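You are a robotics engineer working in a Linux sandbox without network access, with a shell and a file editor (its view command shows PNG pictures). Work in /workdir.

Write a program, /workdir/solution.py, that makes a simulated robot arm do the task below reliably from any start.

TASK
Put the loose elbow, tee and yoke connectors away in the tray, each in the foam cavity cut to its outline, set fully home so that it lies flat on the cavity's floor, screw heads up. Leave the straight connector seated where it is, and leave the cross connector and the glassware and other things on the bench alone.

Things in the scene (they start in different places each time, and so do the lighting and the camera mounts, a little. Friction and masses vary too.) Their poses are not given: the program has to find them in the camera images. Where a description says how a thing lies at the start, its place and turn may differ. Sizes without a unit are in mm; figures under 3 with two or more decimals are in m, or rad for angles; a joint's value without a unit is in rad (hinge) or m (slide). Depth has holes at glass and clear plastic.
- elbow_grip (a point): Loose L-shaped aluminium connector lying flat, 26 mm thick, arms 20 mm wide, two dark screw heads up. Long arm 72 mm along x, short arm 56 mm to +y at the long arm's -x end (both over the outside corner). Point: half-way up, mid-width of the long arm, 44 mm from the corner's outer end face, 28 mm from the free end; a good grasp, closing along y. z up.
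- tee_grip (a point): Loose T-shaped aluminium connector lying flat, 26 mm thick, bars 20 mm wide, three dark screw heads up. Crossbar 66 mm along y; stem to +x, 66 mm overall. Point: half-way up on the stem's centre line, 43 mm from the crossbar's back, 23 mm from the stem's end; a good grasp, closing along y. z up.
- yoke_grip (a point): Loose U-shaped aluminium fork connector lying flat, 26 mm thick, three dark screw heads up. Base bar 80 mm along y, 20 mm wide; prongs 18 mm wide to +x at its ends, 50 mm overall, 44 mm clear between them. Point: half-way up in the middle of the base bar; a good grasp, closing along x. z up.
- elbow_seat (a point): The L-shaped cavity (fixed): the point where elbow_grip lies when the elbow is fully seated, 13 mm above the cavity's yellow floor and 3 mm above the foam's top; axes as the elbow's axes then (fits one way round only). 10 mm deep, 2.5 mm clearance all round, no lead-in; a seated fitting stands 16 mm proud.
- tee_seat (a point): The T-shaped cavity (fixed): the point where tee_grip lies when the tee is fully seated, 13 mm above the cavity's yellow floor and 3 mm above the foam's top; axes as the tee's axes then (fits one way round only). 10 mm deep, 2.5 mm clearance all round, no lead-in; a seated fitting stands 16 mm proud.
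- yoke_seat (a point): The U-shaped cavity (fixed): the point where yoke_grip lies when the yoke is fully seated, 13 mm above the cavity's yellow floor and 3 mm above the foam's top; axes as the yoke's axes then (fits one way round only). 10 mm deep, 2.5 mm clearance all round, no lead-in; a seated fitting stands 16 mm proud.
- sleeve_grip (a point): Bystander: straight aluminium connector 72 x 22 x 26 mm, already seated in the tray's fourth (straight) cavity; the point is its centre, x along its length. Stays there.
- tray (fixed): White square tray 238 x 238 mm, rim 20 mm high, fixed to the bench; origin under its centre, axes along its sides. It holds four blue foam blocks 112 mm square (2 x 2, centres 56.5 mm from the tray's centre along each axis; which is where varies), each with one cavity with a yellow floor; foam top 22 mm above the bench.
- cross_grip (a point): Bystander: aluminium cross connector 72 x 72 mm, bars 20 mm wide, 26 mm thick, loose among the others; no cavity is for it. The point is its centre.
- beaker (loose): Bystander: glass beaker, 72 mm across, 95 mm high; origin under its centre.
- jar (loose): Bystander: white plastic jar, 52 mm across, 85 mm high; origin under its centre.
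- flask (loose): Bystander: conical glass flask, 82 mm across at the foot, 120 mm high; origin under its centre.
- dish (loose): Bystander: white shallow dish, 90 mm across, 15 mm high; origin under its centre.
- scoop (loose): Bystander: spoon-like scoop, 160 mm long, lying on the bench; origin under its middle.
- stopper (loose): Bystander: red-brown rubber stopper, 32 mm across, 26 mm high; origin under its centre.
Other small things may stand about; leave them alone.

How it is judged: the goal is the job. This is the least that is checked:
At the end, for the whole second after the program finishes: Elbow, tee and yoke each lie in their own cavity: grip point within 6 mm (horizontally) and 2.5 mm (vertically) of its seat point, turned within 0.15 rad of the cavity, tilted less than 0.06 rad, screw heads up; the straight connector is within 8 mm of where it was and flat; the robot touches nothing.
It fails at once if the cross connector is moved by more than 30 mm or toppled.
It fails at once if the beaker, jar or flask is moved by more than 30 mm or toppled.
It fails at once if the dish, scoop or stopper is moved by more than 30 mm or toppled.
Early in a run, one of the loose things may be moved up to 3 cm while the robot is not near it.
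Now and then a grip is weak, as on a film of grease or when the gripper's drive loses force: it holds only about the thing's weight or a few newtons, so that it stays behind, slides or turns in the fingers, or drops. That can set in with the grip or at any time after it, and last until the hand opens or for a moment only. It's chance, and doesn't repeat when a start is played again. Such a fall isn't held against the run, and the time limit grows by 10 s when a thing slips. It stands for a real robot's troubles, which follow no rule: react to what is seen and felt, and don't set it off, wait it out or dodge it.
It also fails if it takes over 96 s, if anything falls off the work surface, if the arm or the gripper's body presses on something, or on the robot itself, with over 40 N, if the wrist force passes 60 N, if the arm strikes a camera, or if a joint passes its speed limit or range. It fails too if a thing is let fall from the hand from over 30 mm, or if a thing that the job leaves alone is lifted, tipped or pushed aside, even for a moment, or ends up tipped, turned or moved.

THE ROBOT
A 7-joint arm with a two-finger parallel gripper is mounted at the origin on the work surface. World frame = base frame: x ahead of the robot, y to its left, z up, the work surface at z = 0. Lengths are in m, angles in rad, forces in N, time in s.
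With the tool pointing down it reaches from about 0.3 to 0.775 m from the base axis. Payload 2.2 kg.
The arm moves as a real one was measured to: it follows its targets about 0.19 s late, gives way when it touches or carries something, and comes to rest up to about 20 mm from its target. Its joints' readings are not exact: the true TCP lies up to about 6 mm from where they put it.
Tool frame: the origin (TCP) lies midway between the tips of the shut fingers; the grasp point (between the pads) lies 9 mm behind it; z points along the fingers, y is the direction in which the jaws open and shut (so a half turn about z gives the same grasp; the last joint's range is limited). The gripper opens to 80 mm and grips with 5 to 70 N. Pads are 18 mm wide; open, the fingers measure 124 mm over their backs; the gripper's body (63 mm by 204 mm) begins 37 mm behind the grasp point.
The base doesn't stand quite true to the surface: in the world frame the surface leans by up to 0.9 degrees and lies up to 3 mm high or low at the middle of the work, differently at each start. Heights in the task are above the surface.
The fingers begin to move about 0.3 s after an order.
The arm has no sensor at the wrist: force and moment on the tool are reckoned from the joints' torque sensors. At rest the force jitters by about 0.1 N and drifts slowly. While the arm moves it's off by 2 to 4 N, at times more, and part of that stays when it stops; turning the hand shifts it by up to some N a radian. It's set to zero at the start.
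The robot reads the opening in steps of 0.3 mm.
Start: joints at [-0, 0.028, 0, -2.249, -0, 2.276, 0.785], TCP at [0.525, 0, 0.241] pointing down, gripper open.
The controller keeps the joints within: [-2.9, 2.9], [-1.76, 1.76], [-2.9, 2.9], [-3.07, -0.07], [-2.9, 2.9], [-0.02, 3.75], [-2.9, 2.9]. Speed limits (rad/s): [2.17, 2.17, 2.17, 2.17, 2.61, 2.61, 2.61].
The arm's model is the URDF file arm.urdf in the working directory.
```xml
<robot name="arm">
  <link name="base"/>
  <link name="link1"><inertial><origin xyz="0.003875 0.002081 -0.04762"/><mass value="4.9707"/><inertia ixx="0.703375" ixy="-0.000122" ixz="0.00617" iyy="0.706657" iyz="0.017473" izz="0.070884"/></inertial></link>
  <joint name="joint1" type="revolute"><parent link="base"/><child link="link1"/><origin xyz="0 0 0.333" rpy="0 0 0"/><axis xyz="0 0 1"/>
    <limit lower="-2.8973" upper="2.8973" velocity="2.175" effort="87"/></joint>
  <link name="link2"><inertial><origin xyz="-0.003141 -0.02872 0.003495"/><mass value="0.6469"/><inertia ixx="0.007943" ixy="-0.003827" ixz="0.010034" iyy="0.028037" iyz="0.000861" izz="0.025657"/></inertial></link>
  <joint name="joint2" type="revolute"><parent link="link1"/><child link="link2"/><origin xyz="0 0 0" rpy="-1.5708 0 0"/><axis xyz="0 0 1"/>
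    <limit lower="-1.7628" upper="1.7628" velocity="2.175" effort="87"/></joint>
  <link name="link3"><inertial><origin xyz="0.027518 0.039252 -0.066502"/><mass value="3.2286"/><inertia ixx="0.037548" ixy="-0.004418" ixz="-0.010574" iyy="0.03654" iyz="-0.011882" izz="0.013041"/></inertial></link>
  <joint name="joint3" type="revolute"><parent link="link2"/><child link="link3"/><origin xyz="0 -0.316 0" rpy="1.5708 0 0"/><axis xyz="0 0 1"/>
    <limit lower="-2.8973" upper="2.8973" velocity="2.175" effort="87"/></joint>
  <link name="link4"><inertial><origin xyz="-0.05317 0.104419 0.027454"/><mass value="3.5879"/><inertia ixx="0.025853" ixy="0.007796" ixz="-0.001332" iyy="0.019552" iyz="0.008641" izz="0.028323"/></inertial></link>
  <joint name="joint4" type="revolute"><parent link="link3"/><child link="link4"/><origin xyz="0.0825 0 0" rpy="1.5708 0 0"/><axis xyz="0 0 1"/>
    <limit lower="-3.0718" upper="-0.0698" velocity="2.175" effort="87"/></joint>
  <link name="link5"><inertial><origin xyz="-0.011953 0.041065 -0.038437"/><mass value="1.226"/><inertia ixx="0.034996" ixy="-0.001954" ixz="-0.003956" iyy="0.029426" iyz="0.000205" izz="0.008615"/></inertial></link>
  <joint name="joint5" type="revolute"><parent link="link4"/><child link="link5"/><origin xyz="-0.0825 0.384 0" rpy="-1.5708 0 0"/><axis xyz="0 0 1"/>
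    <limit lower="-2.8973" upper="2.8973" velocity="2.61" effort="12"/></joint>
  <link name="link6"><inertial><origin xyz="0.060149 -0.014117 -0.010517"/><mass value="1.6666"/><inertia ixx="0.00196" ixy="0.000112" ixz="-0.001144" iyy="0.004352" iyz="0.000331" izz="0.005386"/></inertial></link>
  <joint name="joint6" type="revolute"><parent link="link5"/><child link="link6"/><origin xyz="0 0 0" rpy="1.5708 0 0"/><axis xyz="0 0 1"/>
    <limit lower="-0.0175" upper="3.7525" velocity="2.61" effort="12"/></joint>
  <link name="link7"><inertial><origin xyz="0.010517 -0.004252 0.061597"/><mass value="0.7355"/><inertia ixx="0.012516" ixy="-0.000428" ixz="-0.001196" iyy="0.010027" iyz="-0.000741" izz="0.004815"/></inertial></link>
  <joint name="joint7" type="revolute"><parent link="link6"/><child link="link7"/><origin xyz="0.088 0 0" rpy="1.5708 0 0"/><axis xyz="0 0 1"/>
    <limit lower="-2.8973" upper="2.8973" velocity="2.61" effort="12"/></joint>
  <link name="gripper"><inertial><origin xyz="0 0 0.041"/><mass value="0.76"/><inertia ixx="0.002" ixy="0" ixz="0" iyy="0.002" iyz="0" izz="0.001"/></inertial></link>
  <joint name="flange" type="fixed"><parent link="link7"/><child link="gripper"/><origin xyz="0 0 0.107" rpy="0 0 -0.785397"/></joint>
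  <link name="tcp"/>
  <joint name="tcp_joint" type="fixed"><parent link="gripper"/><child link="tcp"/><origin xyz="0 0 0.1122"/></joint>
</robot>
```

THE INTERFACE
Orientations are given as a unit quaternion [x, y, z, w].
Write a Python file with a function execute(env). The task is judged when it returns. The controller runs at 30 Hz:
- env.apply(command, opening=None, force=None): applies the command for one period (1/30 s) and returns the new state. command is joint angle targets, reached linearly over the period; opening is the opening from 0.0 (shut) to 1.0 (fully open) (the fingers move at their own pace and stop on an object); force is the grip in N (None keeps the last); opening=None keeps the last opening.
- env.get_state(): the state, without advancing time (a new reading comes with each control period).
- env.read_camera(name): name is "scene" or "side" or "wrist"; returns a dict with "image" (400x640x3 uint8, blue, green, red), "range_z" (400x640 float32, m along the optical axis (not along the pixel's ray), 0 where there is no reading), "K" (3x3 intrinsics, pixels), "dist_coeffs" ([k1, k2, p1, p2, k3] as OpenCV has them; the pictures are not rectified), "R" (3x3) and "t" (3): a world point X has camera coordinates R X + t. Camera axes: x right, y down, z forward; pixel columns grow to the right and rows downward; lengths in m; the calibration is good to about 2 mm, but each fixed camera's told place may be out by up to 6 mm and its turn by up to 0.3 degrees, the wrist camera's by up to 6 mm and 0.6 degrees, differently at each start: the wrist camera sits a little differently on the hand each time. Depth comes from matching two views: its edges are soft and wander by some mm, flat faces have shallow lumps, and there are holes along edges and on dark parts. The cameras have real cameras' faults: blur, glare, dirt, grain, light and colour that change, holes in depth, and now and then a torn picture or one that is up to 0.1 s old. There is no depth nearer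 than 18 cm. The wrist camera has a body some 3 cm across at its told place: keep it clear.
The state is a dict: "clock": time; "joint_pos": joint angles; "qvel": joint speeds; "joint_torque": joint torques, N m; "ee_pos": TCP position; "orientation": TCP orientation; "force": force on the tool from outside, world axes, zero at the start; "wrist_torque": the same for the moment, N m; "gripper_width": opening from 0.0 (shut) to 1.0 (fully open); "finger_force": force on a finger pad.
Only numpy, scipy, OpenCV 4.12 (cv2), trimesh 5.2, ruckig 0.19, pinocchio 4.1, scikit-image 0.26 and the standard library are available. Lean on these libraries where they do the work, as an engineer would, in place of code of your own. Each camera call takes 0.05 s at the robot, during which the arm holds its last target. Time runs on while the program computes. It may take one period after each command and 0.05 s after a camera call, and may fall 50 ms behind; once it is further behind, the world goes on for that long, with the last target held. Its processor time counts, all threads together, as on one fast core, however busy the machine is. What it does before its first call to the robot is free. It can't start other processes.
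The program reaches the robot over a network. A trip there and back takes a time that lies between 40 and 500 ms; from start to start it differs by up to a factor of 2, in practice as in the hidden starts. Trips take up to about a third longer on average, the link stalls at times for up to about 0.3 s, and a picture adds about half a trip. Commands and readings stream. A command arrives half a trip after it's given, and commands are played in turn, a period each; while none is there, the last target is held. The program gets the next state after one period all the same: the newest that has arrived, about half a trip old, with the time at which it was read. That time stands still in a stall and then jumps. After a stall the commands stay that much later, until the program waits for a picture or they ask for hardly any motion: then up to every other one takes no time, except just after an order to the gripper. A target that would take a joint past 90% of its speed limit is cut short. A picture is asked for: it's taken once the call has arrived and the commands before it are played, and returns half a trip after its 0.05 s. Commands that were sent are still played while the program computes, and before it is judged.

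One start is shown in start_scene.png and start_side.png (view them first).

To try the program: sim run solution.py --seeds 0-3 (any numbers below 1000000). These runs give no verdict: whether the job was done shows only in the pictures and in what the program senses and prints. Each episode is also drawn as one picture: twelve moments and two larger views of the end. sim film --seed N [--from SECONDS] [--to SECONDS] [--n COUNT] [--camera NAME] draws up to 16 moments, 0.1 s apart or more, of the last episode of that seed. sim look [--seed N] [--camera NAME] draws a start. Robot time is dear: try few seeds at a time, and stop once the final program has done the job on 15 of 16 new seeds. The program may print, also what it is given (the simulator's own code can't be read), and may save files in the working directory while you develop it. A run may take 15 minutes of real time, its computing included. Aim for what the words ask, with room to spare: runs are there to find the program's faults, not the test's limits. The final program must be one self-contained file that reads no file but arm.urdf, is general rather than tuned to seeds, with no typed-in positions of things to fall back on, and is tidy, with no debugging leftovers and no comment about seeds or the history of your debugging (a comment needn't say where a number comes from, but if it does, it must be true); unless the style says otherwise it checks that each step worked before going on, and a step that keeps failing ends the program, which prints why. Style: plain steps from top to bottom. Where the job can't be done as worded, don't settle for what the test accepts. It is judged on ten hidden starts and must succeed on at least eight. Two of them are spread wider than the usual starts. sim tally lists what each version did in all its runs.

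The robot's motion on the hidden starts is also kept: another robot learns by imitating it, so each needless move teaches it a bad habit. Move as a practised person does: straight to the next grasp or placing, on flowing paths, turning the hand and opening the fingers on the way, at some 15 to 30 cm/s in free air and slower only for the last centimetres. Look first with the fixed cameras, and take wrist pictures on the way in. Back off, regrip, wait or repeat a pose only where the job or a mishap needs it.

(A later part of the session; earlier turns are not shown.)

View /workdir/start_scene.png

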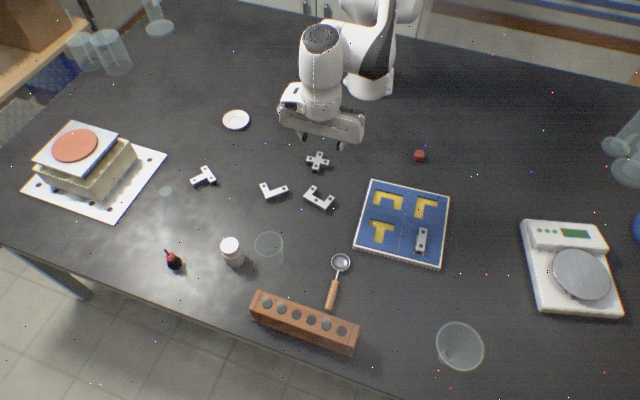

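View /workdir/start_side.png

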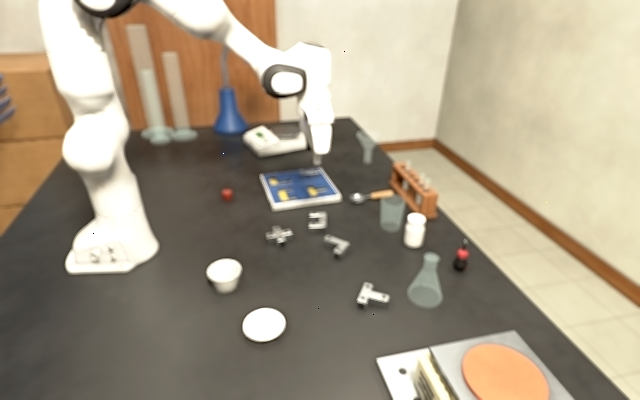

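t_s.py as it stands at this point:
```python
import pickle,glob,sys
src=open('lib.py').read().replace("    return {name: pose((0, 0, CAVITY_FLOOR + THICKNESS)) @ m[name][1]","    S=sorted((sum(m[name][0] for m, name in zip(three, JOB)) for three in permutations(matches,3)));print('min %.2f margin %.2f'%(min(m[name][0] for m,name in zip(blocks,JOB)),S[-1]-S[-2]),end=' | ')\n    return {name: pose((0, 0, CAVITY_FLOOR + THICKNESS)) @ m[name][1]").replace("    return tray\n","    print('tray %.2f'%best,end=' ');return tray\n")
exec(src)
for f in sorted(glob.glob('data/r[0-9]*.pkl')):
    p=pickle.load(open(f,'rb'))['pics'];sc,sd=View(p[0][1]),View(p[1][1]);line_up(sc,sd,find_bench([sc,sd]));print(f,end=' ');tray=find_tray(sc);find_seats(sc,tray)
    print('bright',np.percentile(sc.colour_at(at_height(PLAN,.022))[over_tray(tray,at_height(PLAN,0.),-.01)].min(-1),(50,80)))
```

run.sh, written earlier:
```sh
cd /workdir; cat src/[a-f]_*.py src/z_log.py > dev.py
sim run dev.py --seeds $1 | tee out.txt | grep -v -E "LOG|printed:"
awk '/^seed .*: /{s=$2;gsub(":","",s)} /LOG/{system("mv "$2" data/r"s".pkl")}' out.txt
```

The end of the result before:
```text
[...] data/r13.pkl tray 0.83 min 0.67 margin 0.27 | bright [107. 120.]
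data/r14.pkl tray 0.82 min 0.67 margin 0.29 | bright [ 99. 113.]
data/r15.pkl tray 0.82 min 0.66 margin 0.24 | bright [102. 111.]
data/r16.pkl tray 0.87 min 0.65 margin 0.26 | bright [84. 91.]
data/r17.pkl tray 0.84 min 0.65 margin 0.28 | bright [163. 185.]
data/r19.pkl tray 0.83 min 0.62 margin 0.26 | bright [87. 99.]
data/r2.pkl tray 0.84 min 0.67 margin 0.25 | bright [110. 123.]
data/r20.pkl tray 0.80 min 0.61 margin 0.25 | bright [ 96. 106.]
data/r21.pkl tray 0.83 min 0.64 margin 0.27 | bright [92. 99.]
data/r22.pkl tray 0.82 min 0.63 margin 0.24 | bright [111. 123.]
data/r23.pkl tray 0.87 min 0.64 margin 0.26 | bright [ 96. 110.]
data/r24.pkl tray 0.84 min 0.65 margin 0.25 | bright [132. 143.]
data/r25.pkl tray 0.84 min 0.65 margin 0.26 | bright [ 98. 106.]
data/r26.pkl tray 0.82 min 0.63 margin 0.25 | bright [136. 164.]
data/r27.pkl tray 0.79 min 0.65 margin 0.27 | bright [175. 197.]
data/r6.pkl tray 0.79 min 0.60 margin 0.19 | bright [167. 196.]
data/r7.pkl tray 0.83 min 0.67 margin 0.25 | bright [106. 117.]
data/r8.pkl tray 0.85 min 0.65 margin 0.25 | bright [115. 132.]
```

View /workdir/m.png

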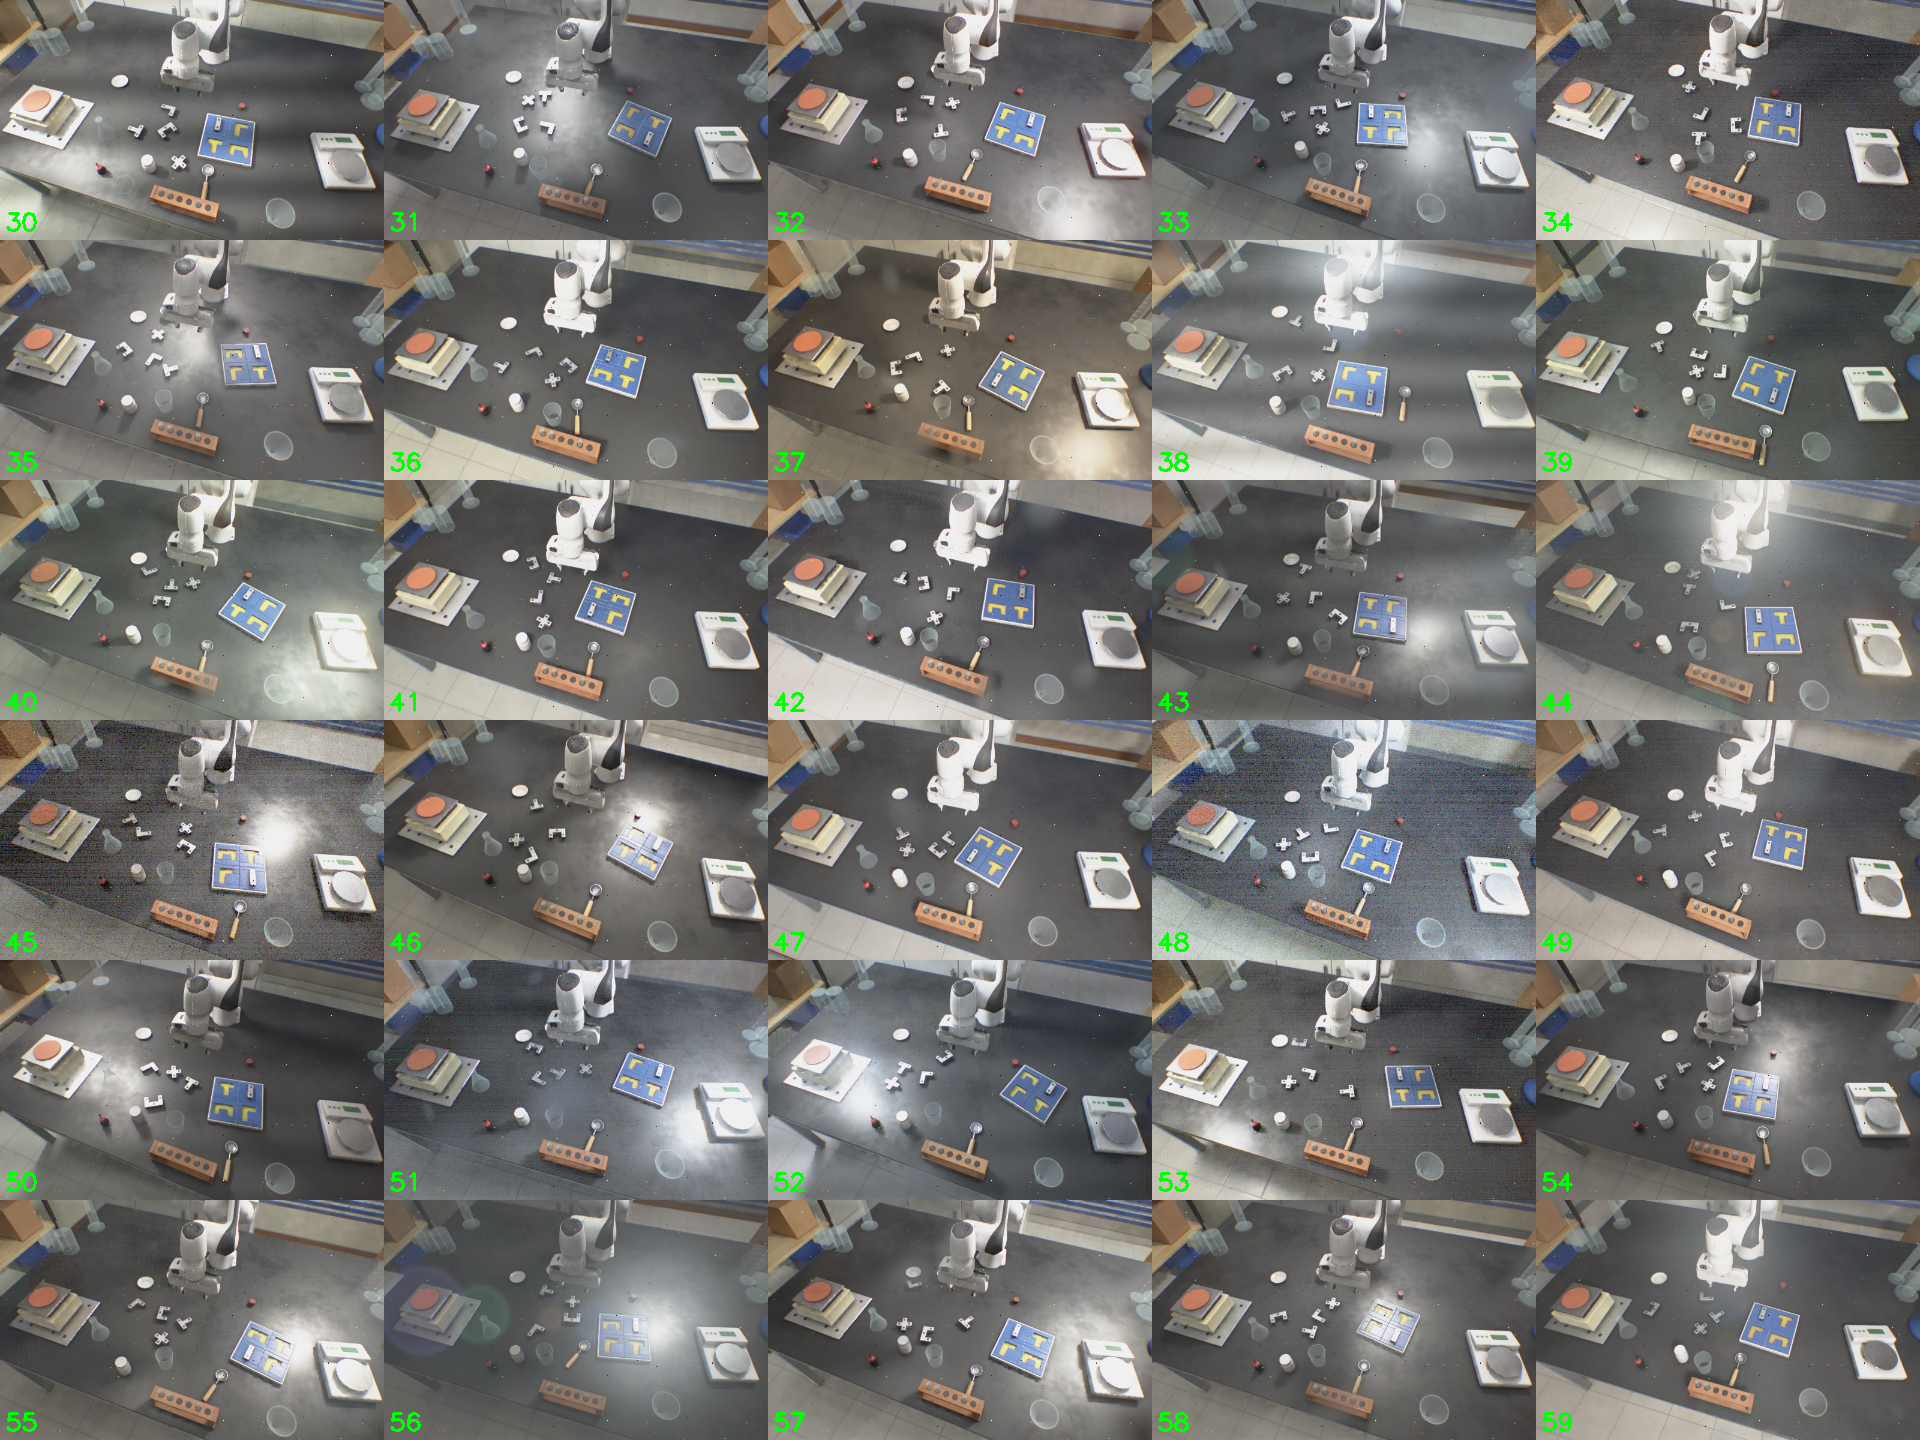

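```bash
cd /workdir && export OMP_NUM_THREADS=1 OPENBLAS_NUM_THREADS=1; bash run.sh 58,46,57,48 | cut -c1-170; python t_s.py | grep -E "r(58|46|57|48)"
```

```text
seed 58: ran (34.76 s, 0.84 s of it while the program computed)
  peaks (forces smoothed over 0.04 s; joint_speed as a share of its limit): {'wrist_N': 7.83, 'joint_speed': 0.66}
      4.7 elbow grip [ -5.6   0.1 -12.5] err [-0.3 -0.5  0.  -0.7] moved [ 2. -0.] room [13.  9. 31. 50.] sw 0.0 ff 50
      7.2  inhand [-0.   0.5 -0.1  0.9  0.3] hover err [-0.5 -0.1  0.2 -8.2]
      9.3  release err [ 0.5 -0.1  3.8  0.6]
     14.1 tee grip [ -5.   -0.5 -12.4] err [-0.5  0.   0.1  0.5] moved [3. 0.] room [50. 50. 26. 50.] sw 0.0 ff 50
     17.2  inhand [ 0.4  0.   0.  -3.1 -0.2] hover err [-0.4 -0.5  0.3  1.2]
     19.3  release err [ 0.5  0.1  4.2 -0.2]
     25.3 yoke grip [ -0.6   0.7 -12.6] err [-0.9  0.3 -0.1 -1.3] moved [2. 1.] room [50. 50. 34. 50.] sw 0.0 ff 50
     28.6  inhand [ 0.   1.  -0.3 -4.2  1.4] hover err [-0.7  0.1 -0.4 -4.8]
     30.6  release err [0.4 0.3 3.4 0.1]
     33.3  final elbow z [37.3 38.2 39.1] valid 0.99 screws True
     33.3  final tee z [37.3 38.3 39.2] valid 1.0 screws True
     33.3  final yoke z [36.9 38.  39. ] valid 0.99 screws True
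    Elbow, tee and yoke are seated.
seed 46: ran (36.94 s, 0.82 s of it while the program computed)
  peaks (forces smoothed over 0.04 s; joint_speed as a share of its limit): {'wrist_N': 8.29, 'joint_speed': 0.67}
      5.6 yoke grip [ -0.3   0.5 -12.4] err [-0.5  0.4  0.1  0.1] moved [ 2. -1.] room [50. 50. 50. 50.] sw 0.0 ff 50
      8.7  inhand [ 0.1  0.7 -0.3 -8.6 -1.2] hover err [ 0.2  1.4  0.2 -3. ]
     10.7  release err [0.4 0.9 3.9 0.6]
     16.8 tee grip [ -5.3  -0.  -12.2] err [ 0.2  0.2  0.3 -0.5] moved [ 1. -1.] room [50. 50. 22. 50.] sw 0.0 ff 50
     20.2  inhand [ 1.1  0.3 -0.1 -8.7  0.5] hover err [ 0.5 -0.1  0.2  3.4]
     22.2  release err [ 0.2  0.3  4.  -0.4]
     27.4 elbow grip [  5.6  -0.1 -12.2] err [ 0.2  0.4  0.3 -0.3] moved [-0. -2.] room [18. 24. 42. 18.] sw 0.0 ff 50
     30.7  inhand [  0.8   0.4   0.1 -14.9  -0.4] hover err [-0.9 -0.4 -0.4  2.3]
     32.9  release err [ 0.6 -0.1  4.3 -0.9]
     35.4  final elbow z [37.1 38.2 39.2] valid 1.0 screws True
     35.4  final tee z [37.1 38.3 39.4] valid 1.0 screws True
     35.4  final yoke z [37.1 38.  39. ] valid 1.0 screws True
    Elbow, tee and yoke are seated.
seed 57: ran (37.43 s, 0.82 s of it while the program computed)
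  peaks (forces smoothed over 0.04 s; joint_speed as a share of its limit): {'wrist_N': 6.19, 'joint_speed': 0.66}
      4.5 tee grip [ -5.   -0.1 -12.2] err [0.  0.  0.3 0.7] moved [5. 4.] room [50. 50. 50. 50.] sw 0.0 ff 50
      8.0  inhand [-0.1  0.8 -0.4  0.7 -1.3] hover err [ 0.  -0.3 -0.4  7.8]
     10.1  release err [-0.4  0.4  3.8 -0.7]
     16.4 elbow grip [ -3.9   0.1 -12.5] err [-0.8  0.7 -0.  -0.8] moved [1. 1.] room [42. 38. 44. 50.] sw 0.0 ff 50
     19.9  inhand [ 0.1  0.4 -0.2 -0.   0.4] hover err [ 1.1  0.2  0.5 -7.8]
     22.0  release err [ 0.9 -0.1  4.2  0.4]
     28.3 yoke grip [  0.5   0.8 -12.1] err [-0.8  0.3  0.4 -0.8] moved [ 9. 27.] room [36. 35. 19. 50.] sw 0.0 ff 50
     31.4  inhand [ 0.6 -0.  -0.1 -3.4  2.3] hover err [ 0.3  0.2 -0.7 -7.9]
     33.4  release err [ 0.3  0.4  3.8 -0.5]
     35.9  final elbow z [36.8 38.  38.8] valid 1.0 screws True
     35.9  final tee z [37.3 38.2 39.4] valid 0.99 screws True
     35.9  final yoke z [37.1 38.2 39.1] valid 0.99 screws True
    Elbow, tee and yoke are seated.
seed 48: ran (35.13 s, 0.88 s of it while the program computed)
  peaks (forces smoothed over 0.04 s; joint_speed as a share of its limit): {'wrist_N': 5.65, 'joint_speed': 0.67}
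      5.3 tee grip [ -5.7   0.  -12.5] err [ 0.4  0.6 -0.  -1. ] moved [-6. -1.] room [39. 32. 31. 50.] sw 0.0 ff 50
      8.0  inhand [  0.8   0.4   0.4 -10.    1.7] hover err [-1.3 -0.3  0.4  6.1]
     10.0  release err [-0.   0.2  4.2 -0. ]
     14.4 elbow grip [ -4.4   0.3 -12.5] err [-0.6  0.3 -0.  -0.9] moved [-4. -2.] room [50. 50. 50. 50.] sw 0.0 ff 50
     17.0  inhand [-0.5  0.6  0.   5.6  0.6] hover err [ 0.7  0.4  0.  -8.6]
     19.0  release err [0.8 0.5 4.2 0.7]
     24.9 yoke grip [ 28.8  31.4 -12.8] err [-1.6 -1.1 -0.3  0. ] moved [1. 0.] room [50. 50. 30. 50.] sw 0.6 ff 50
     28.5  inhand [  0.3   0.1  -3.2  -2.6 -49. ] hover err [ 0.1  0.6 -0.2 -8.8]
     31.2  release err [ 0.5  0.2  8.5 -1.2]
     33.6  final elbow z [37.3 38.4 39.3] valid 0.97 screws True
     33.6  final tee z [37.  38.1 39.1] valid 1.0 screws True
     33.6  final yoke z [36.9 38.3 39.6] valid 1.0 screws True
    Elbow, tee and yoke are seated.
seed 46 drawn, picture: /workdir/pics/film_70_46.png
seed 48 drawn, picture: /workdir/pics/film_70_48.png
seed 57 drawn, picture: /workdir/pics/film_70_57.png
seed 58 drawn, picture: /workdir/pics/film_70_58.png
4 run
data/r46.pkl tray 0.83 min 0.59 margin 0.21 | bright [188. 217.]
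data/r48.pkl tray 0.86 min 0.66 margin 0.26 | bright [112. 139.]
data/r57.pkl tray 0.87 min 0.66 margin 0.29 | bright [141. 167.]
data/r58.pkl tray 0.80 min 0.62 margin 0.27 | bright [198. 227.]
```

```bash
cd /workdir && cat src/[a-f]_*.py > solution.py && md5sum solution.py && sim run solution.py --seeds 200-203 | tee fin.txt
```

```text
857a76d1b461d2bdbd64a7e62a3aade4  solution.py
seed 200: ran (35.17 s, 0.5 s of it while the program computed)
  peaks (forces smoothed over 0.04 s; joint_speed as a share of its limit): {'wrist_N': 7.17, 'joint_speed': 0.66}
  printed:
    Elbow, tee and yoke are seated.
seed 201: ran (34.62 s, 0.42 s of it while the program computed)
  peaks (forces smoothed over 0.04 s; joint_speed as a share of its limit): {'wrist_N': 5.65, 'joint_speed': 0.7}
  printed:
    Elbow, tee and yoke are seated.
seed 202: ran (34.02 s, 0.49 s of it while the program computed)
  peaks (forces smoothed over 0.04 s; joint_speed as a share of its limit): {'wrist_N': 9.12, 'joint_speed': 0.71}
  printed:
    Elbow, tee and yoke are seated.
seed 203: ran (34.24 s, 0.57 s of it while the program computed)
  peaks (forces smoothed over 0.04 s; joint_speed as a share of its limit): {'wrist_N': 6.05, 'joint_speed': 0.48}
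  printed:
    Elbow, tee and yoke are seated.
seed 200 drawn, picture: /workdir/pics/film_74_200.png
seed 201 drawn, picture: /workdir/pics/film_74_201.png
seed 202 drawn, picture: /workdir/pics/film_74_202.png
seed 203 drawn, picture: /workdir/pics/film_74_203.png
4 run
```

```bash
cd /workdir && sim run solution.py --seeds 204-207 | tee -a fin.txt
```

```text
seed 204: ran (34.79 s, 0.66 s of it while the program computed)
  peaks (forces smoothed over 0.04 s; joint_speed as a share of its limit): {'wrist_N': 6.76, 'joint_speed': 0.64}
  printed:
    Elbow, tee and yoke are seated.
seed 205: ran (32.67 s, 0.49 s of it while the program computed)
  peaks (forces smoothed over 0.04 s; joint_speed as a share of its limit): {'wrist_N': 6.01, 'joint_speed': 0.6}
  printed:
    Elbow, tee and yoke are seated.
seed 206: ran (35.13 s, 0.53 s of it while the program computed)
  peaks (forces smoothed over 0.04 s; joint_speed as a share of its limit): {'wrist_N': 7.65, 'joint_speed': 0.68}
  printed:
    Elbow, tee and yoke are seated.
seed 207: ran (43.58 s, 0.67 s of it while the program computed)
  peaks (forces smoothed over 0.04 s; joint_speed as a share of its limit): {'wrist_N': 6.48, 'joint_speed': 0.67}
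  printed:
    The tee cannot be seated as it now lies in the fingers.
    Elbow, tee and yoke are seated.
seed 204 drawn, picture: /workdir/pics/film_78_204.png
seed 205 drawn, picture: /workdir/pics/film_78_205.png
seed 206 drawn, picture: /workdir/pics/film_78_206.png
seed 207 drawn, picture: /workdir/pics/film_78_207.png
4 run
```

```bash
cd /workdir && sim run solution.py --seeds 208-211 | tee -a fin.txt
```

```bash
cd /workdir && cp $(sim film --seed 207 --n 16 --from 3 --to 43 --camera wrist | grep -o '/workdir.*png') m.png
```

View /workdir/m.png

```text
seed 208: ran (34.75 s, 0.46 s of it while the program computed)
  peaks (forces smoothed over 0.04 s; joint_speed as a share of its limit): {'wrist_N': 6.52, 'joint_speed': 0.68}
  printed:
    Elbow, tee and yoke are seated.
seed 209: ran (34.64 s, 0.61 s of it while the program computed)
  peaks (forces smoothed over 0.04 s; joint_speed as a share of its limit): {'wrist_N': 7.41, 'joint_speed': 0.66}
  printed:
    Elbow, tee and yoke are seated.
seed 210: ran (33.77 s, 0.5 s of it while the program computed)
  peaks (forces smoothed over 0.04 s; joint_speed as a share of its limit): {'wrist_N': 6.1, 'joint_speed': 0.69}
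  printed:
    Elbow, tee and yoke are seated.
seed 211: ran (32.9 s, 0.59 s of it while the program computed)
  peaks (forces smoothed over 0.04 s; joint_speed as a share of its limit): {'wrist_N': 7.37, 'joint_speed': 0.65}
  printed:
    Elbow, tee and yoke are seated.
seed 208 drawn, picture: /workdir/pics/film_82_208.png
seed 209 drawn, picture: /workdir/pics/film_82_209.png
seed 210 drawn, picture: /workdir/pics/film_82_210.png
seed 211 drawn, picture: /workdir/pics/film_82_211.png
4 run
```

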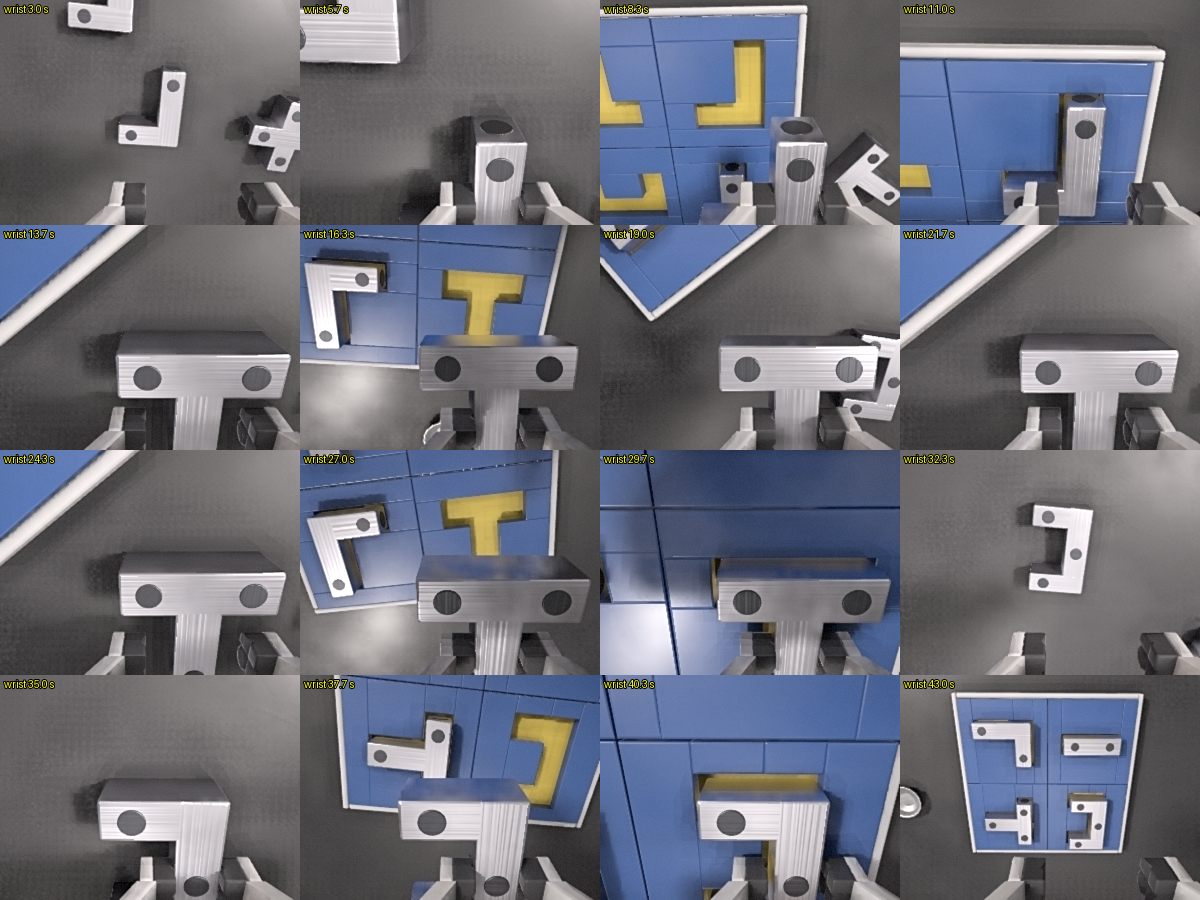

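```bash
cd /workdir && sim run solution.py --seeds 212-215 | tee -a fin.txt; python -c "
import cv2,re,numpy as np
F=re.findall(r'/workdir/\S+png',open('fin.txt').read());A=[];B=[]
for f in F:
    im=cv2.imread(f);A.append(cv2.putText(cv2.resize(im[675:,:600],(480,360)),f[-7:-4],(5,350),0,.9,(0,255,0),2))
    a,b=[cv2.cvtColor(x,6) for x in (im[:225,:300],im[450:675,900:])];B.append(cv2.resize(np.dstack([a,a,b]),(480,360)))
for n,I in (('m.png',A),('m1.png',B)):cv2.imwrite(n,np.vstack([np.hstack(I[k:k+4]) for k in range(0,16,4)]))"; sim tally | tail -8; md5sum solution.py
```

View /workdir/m.png

View /workdir/m1.png

```text
seed 212: ran (37.13 s, 0.53 s of it while the program computed)
  peaks (forces smoothed over 0.04 s; joint_speed as a share of its limit): {'wrist_N': 5.34, 'joint_speed': 0.66}
  printed:
    Elbow, tee and yoke are seated.
seed 213: ran (33.94 s, 0.53 s of it while the program computed)
  peaks (forces smoothed over 0.04 s; joint_speed as a share of its limit): {'wrist_N': 6.95, 'joint_speed': 0.63}
  printed:
    Elbow, tee and yoke are seated.
seed 214: ran (35.99 s, 0.61 s of it while the program computed)
  peaks (forces smoothed over 0.04 s; joint_speed as a share of its limit): {'wrist_N': 4.87, 'joint_speed': 0.67}
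  printed:
    Elbow, tee and yoke are seated.
seed 215: ran (35.98 s, 0.46 s of it while the program computed)
  peaks (forces smoothed over 0.04 s; joint_speed as a share of its limit): {'wrist_N': 6.77, 'joint_speed': 0.68}
  printed:
    Elbow, tee and yoke are seated.
seed 212 drawn, picture: /workdir/pics/film_86_212.png
seed 213 drawn, picture: /workdir/pics/film_86_213.png
seed 214 drawn, picture: /workdir/pics/film_86_214.png
seed 215 drawn, picture: /workdir/pics/film_86_215.png
4 run
version 12, dev.py: 1 runs, on seeds 24; peak wrist force 8 N, highest fall 0 mm, largest shift of a thing to be left alone 0 mm
version 13, dev_drop.py: 3 runs, on seeds 13,15,17; peak wrist force 3 N, highest fall 74 mm, largest shift of a thing to be left alone 0 mm
version 14, dev_drop.py: 3 runs, on seeds 13,15,17; peak wrist force 8 N, highest fall 75 mm, largest shift of a thing to be left alone 0 mm
version 15, dev_aim.py: 2 runs, on seeds 13,23; peak wrist force 8 N, highest fall 0 mm, largest shift of a thing to be left alone 0 mm
version 16, solution.py: 12 runs, on seeds 100-111; peak wrist force 8 N, highest fall 1 mm, largest shift of a thing to be left alone 0 mm
version 17, dev.py: 1 runs, on seeds 111; peak wrist force 6 N, highest fall 0 mm, largest shift of a thing to be left alone 0 mm
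version 18, dev.py: 4 runs, on seeds 46,48,57-58; peak wrist force 8 N, highest fall 0 mm, largest shift of a thing to be left alone 0 mm
version 19, solution.py as it stands: 16 runs, on seeds 200-215; peak wrist force 9 N, highest fall 1 mm, largest shift of a thing to be left alone 0 mm
857a76d1b461d2bdbd64a7e62a3aade4  solution.py
```

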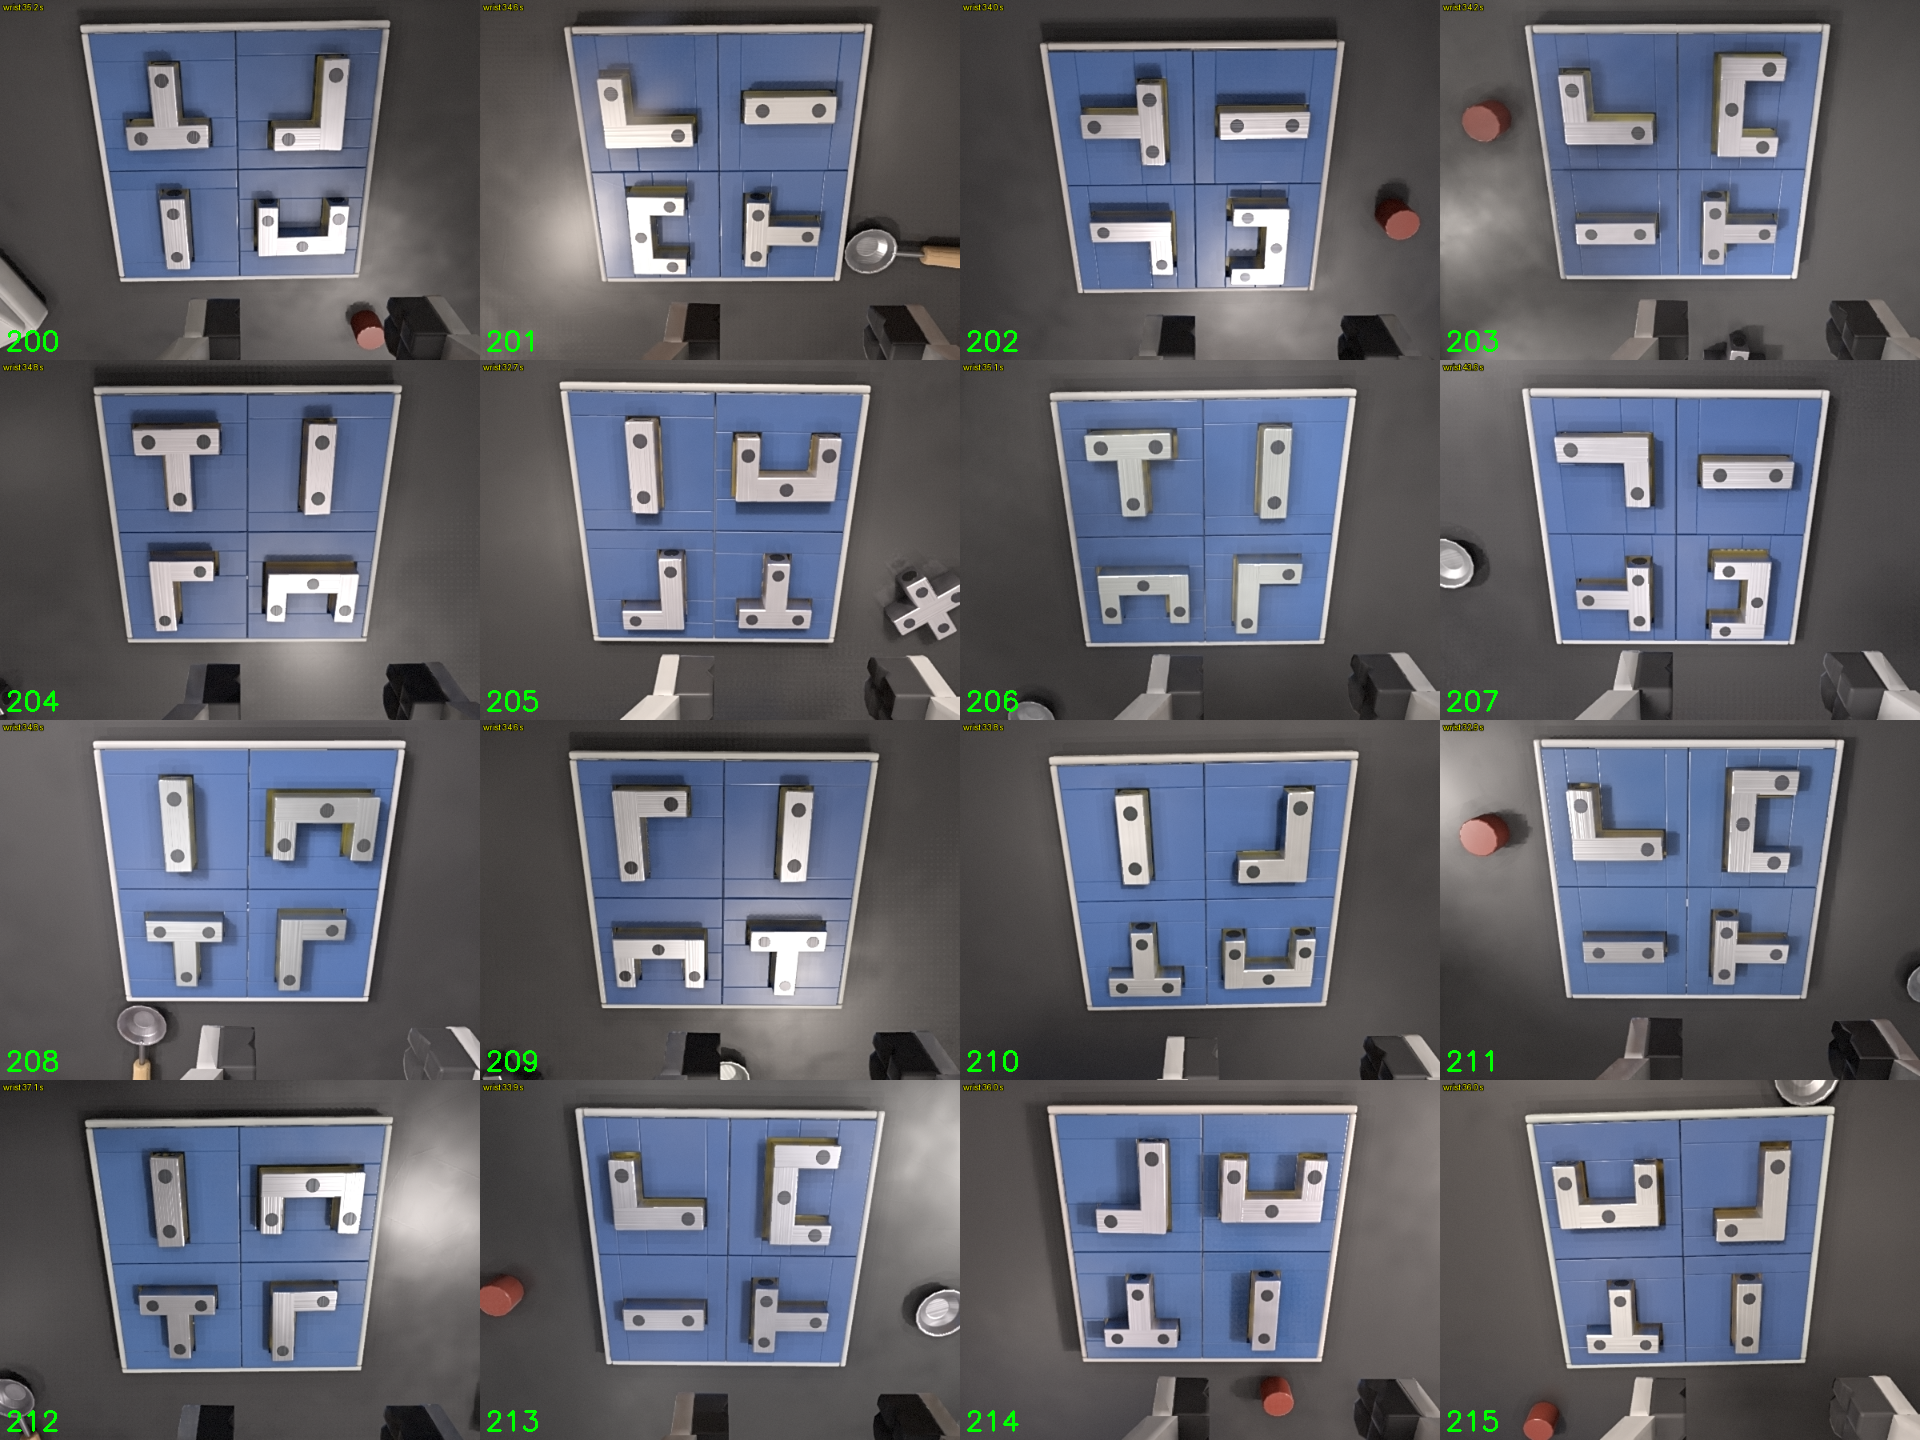

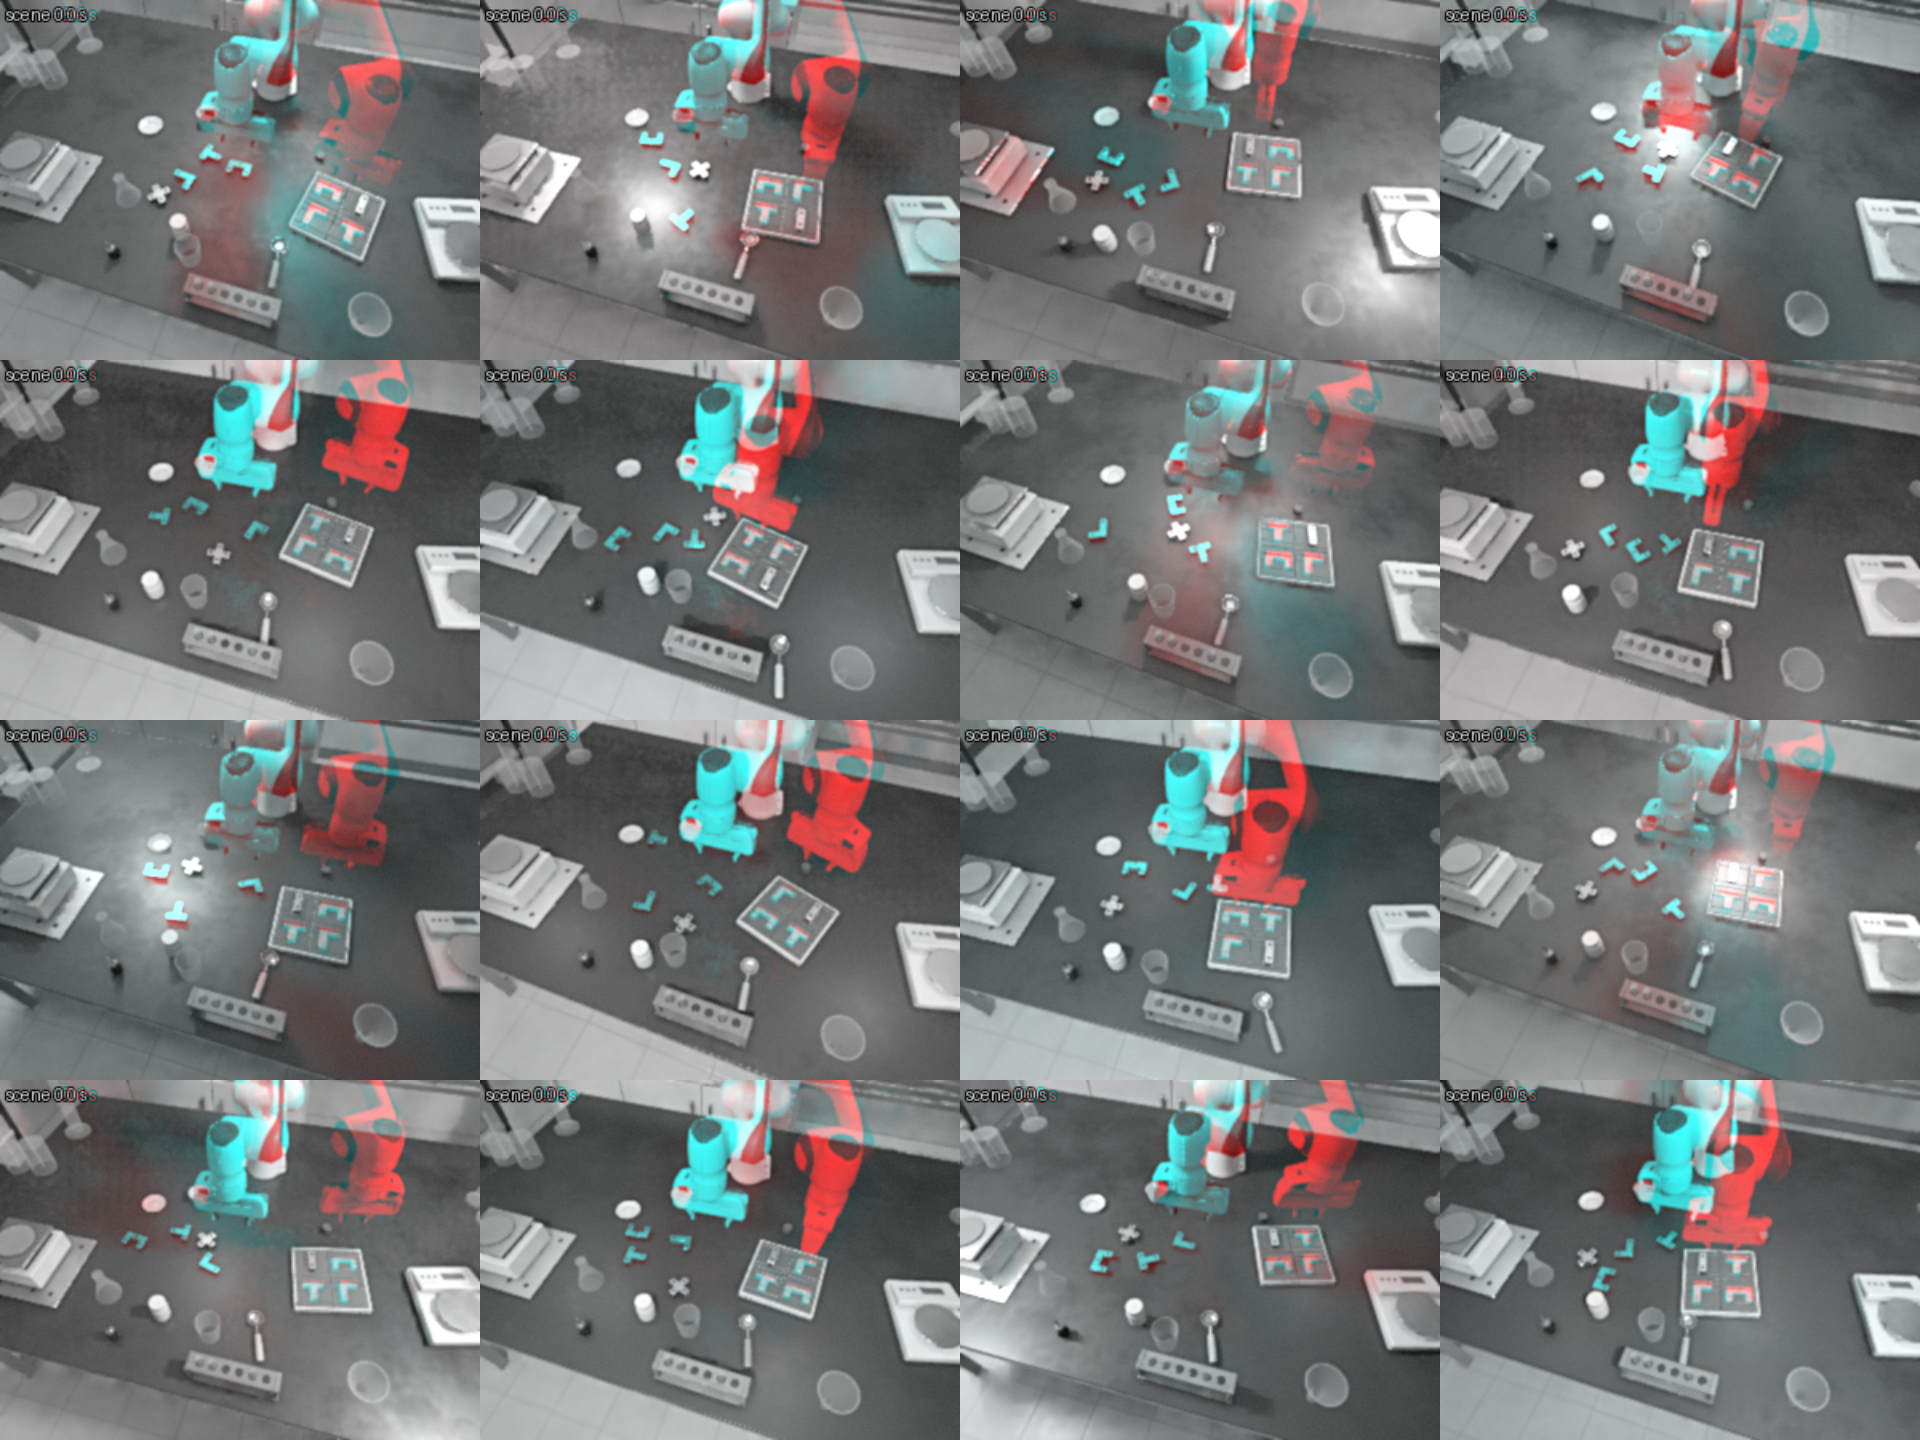

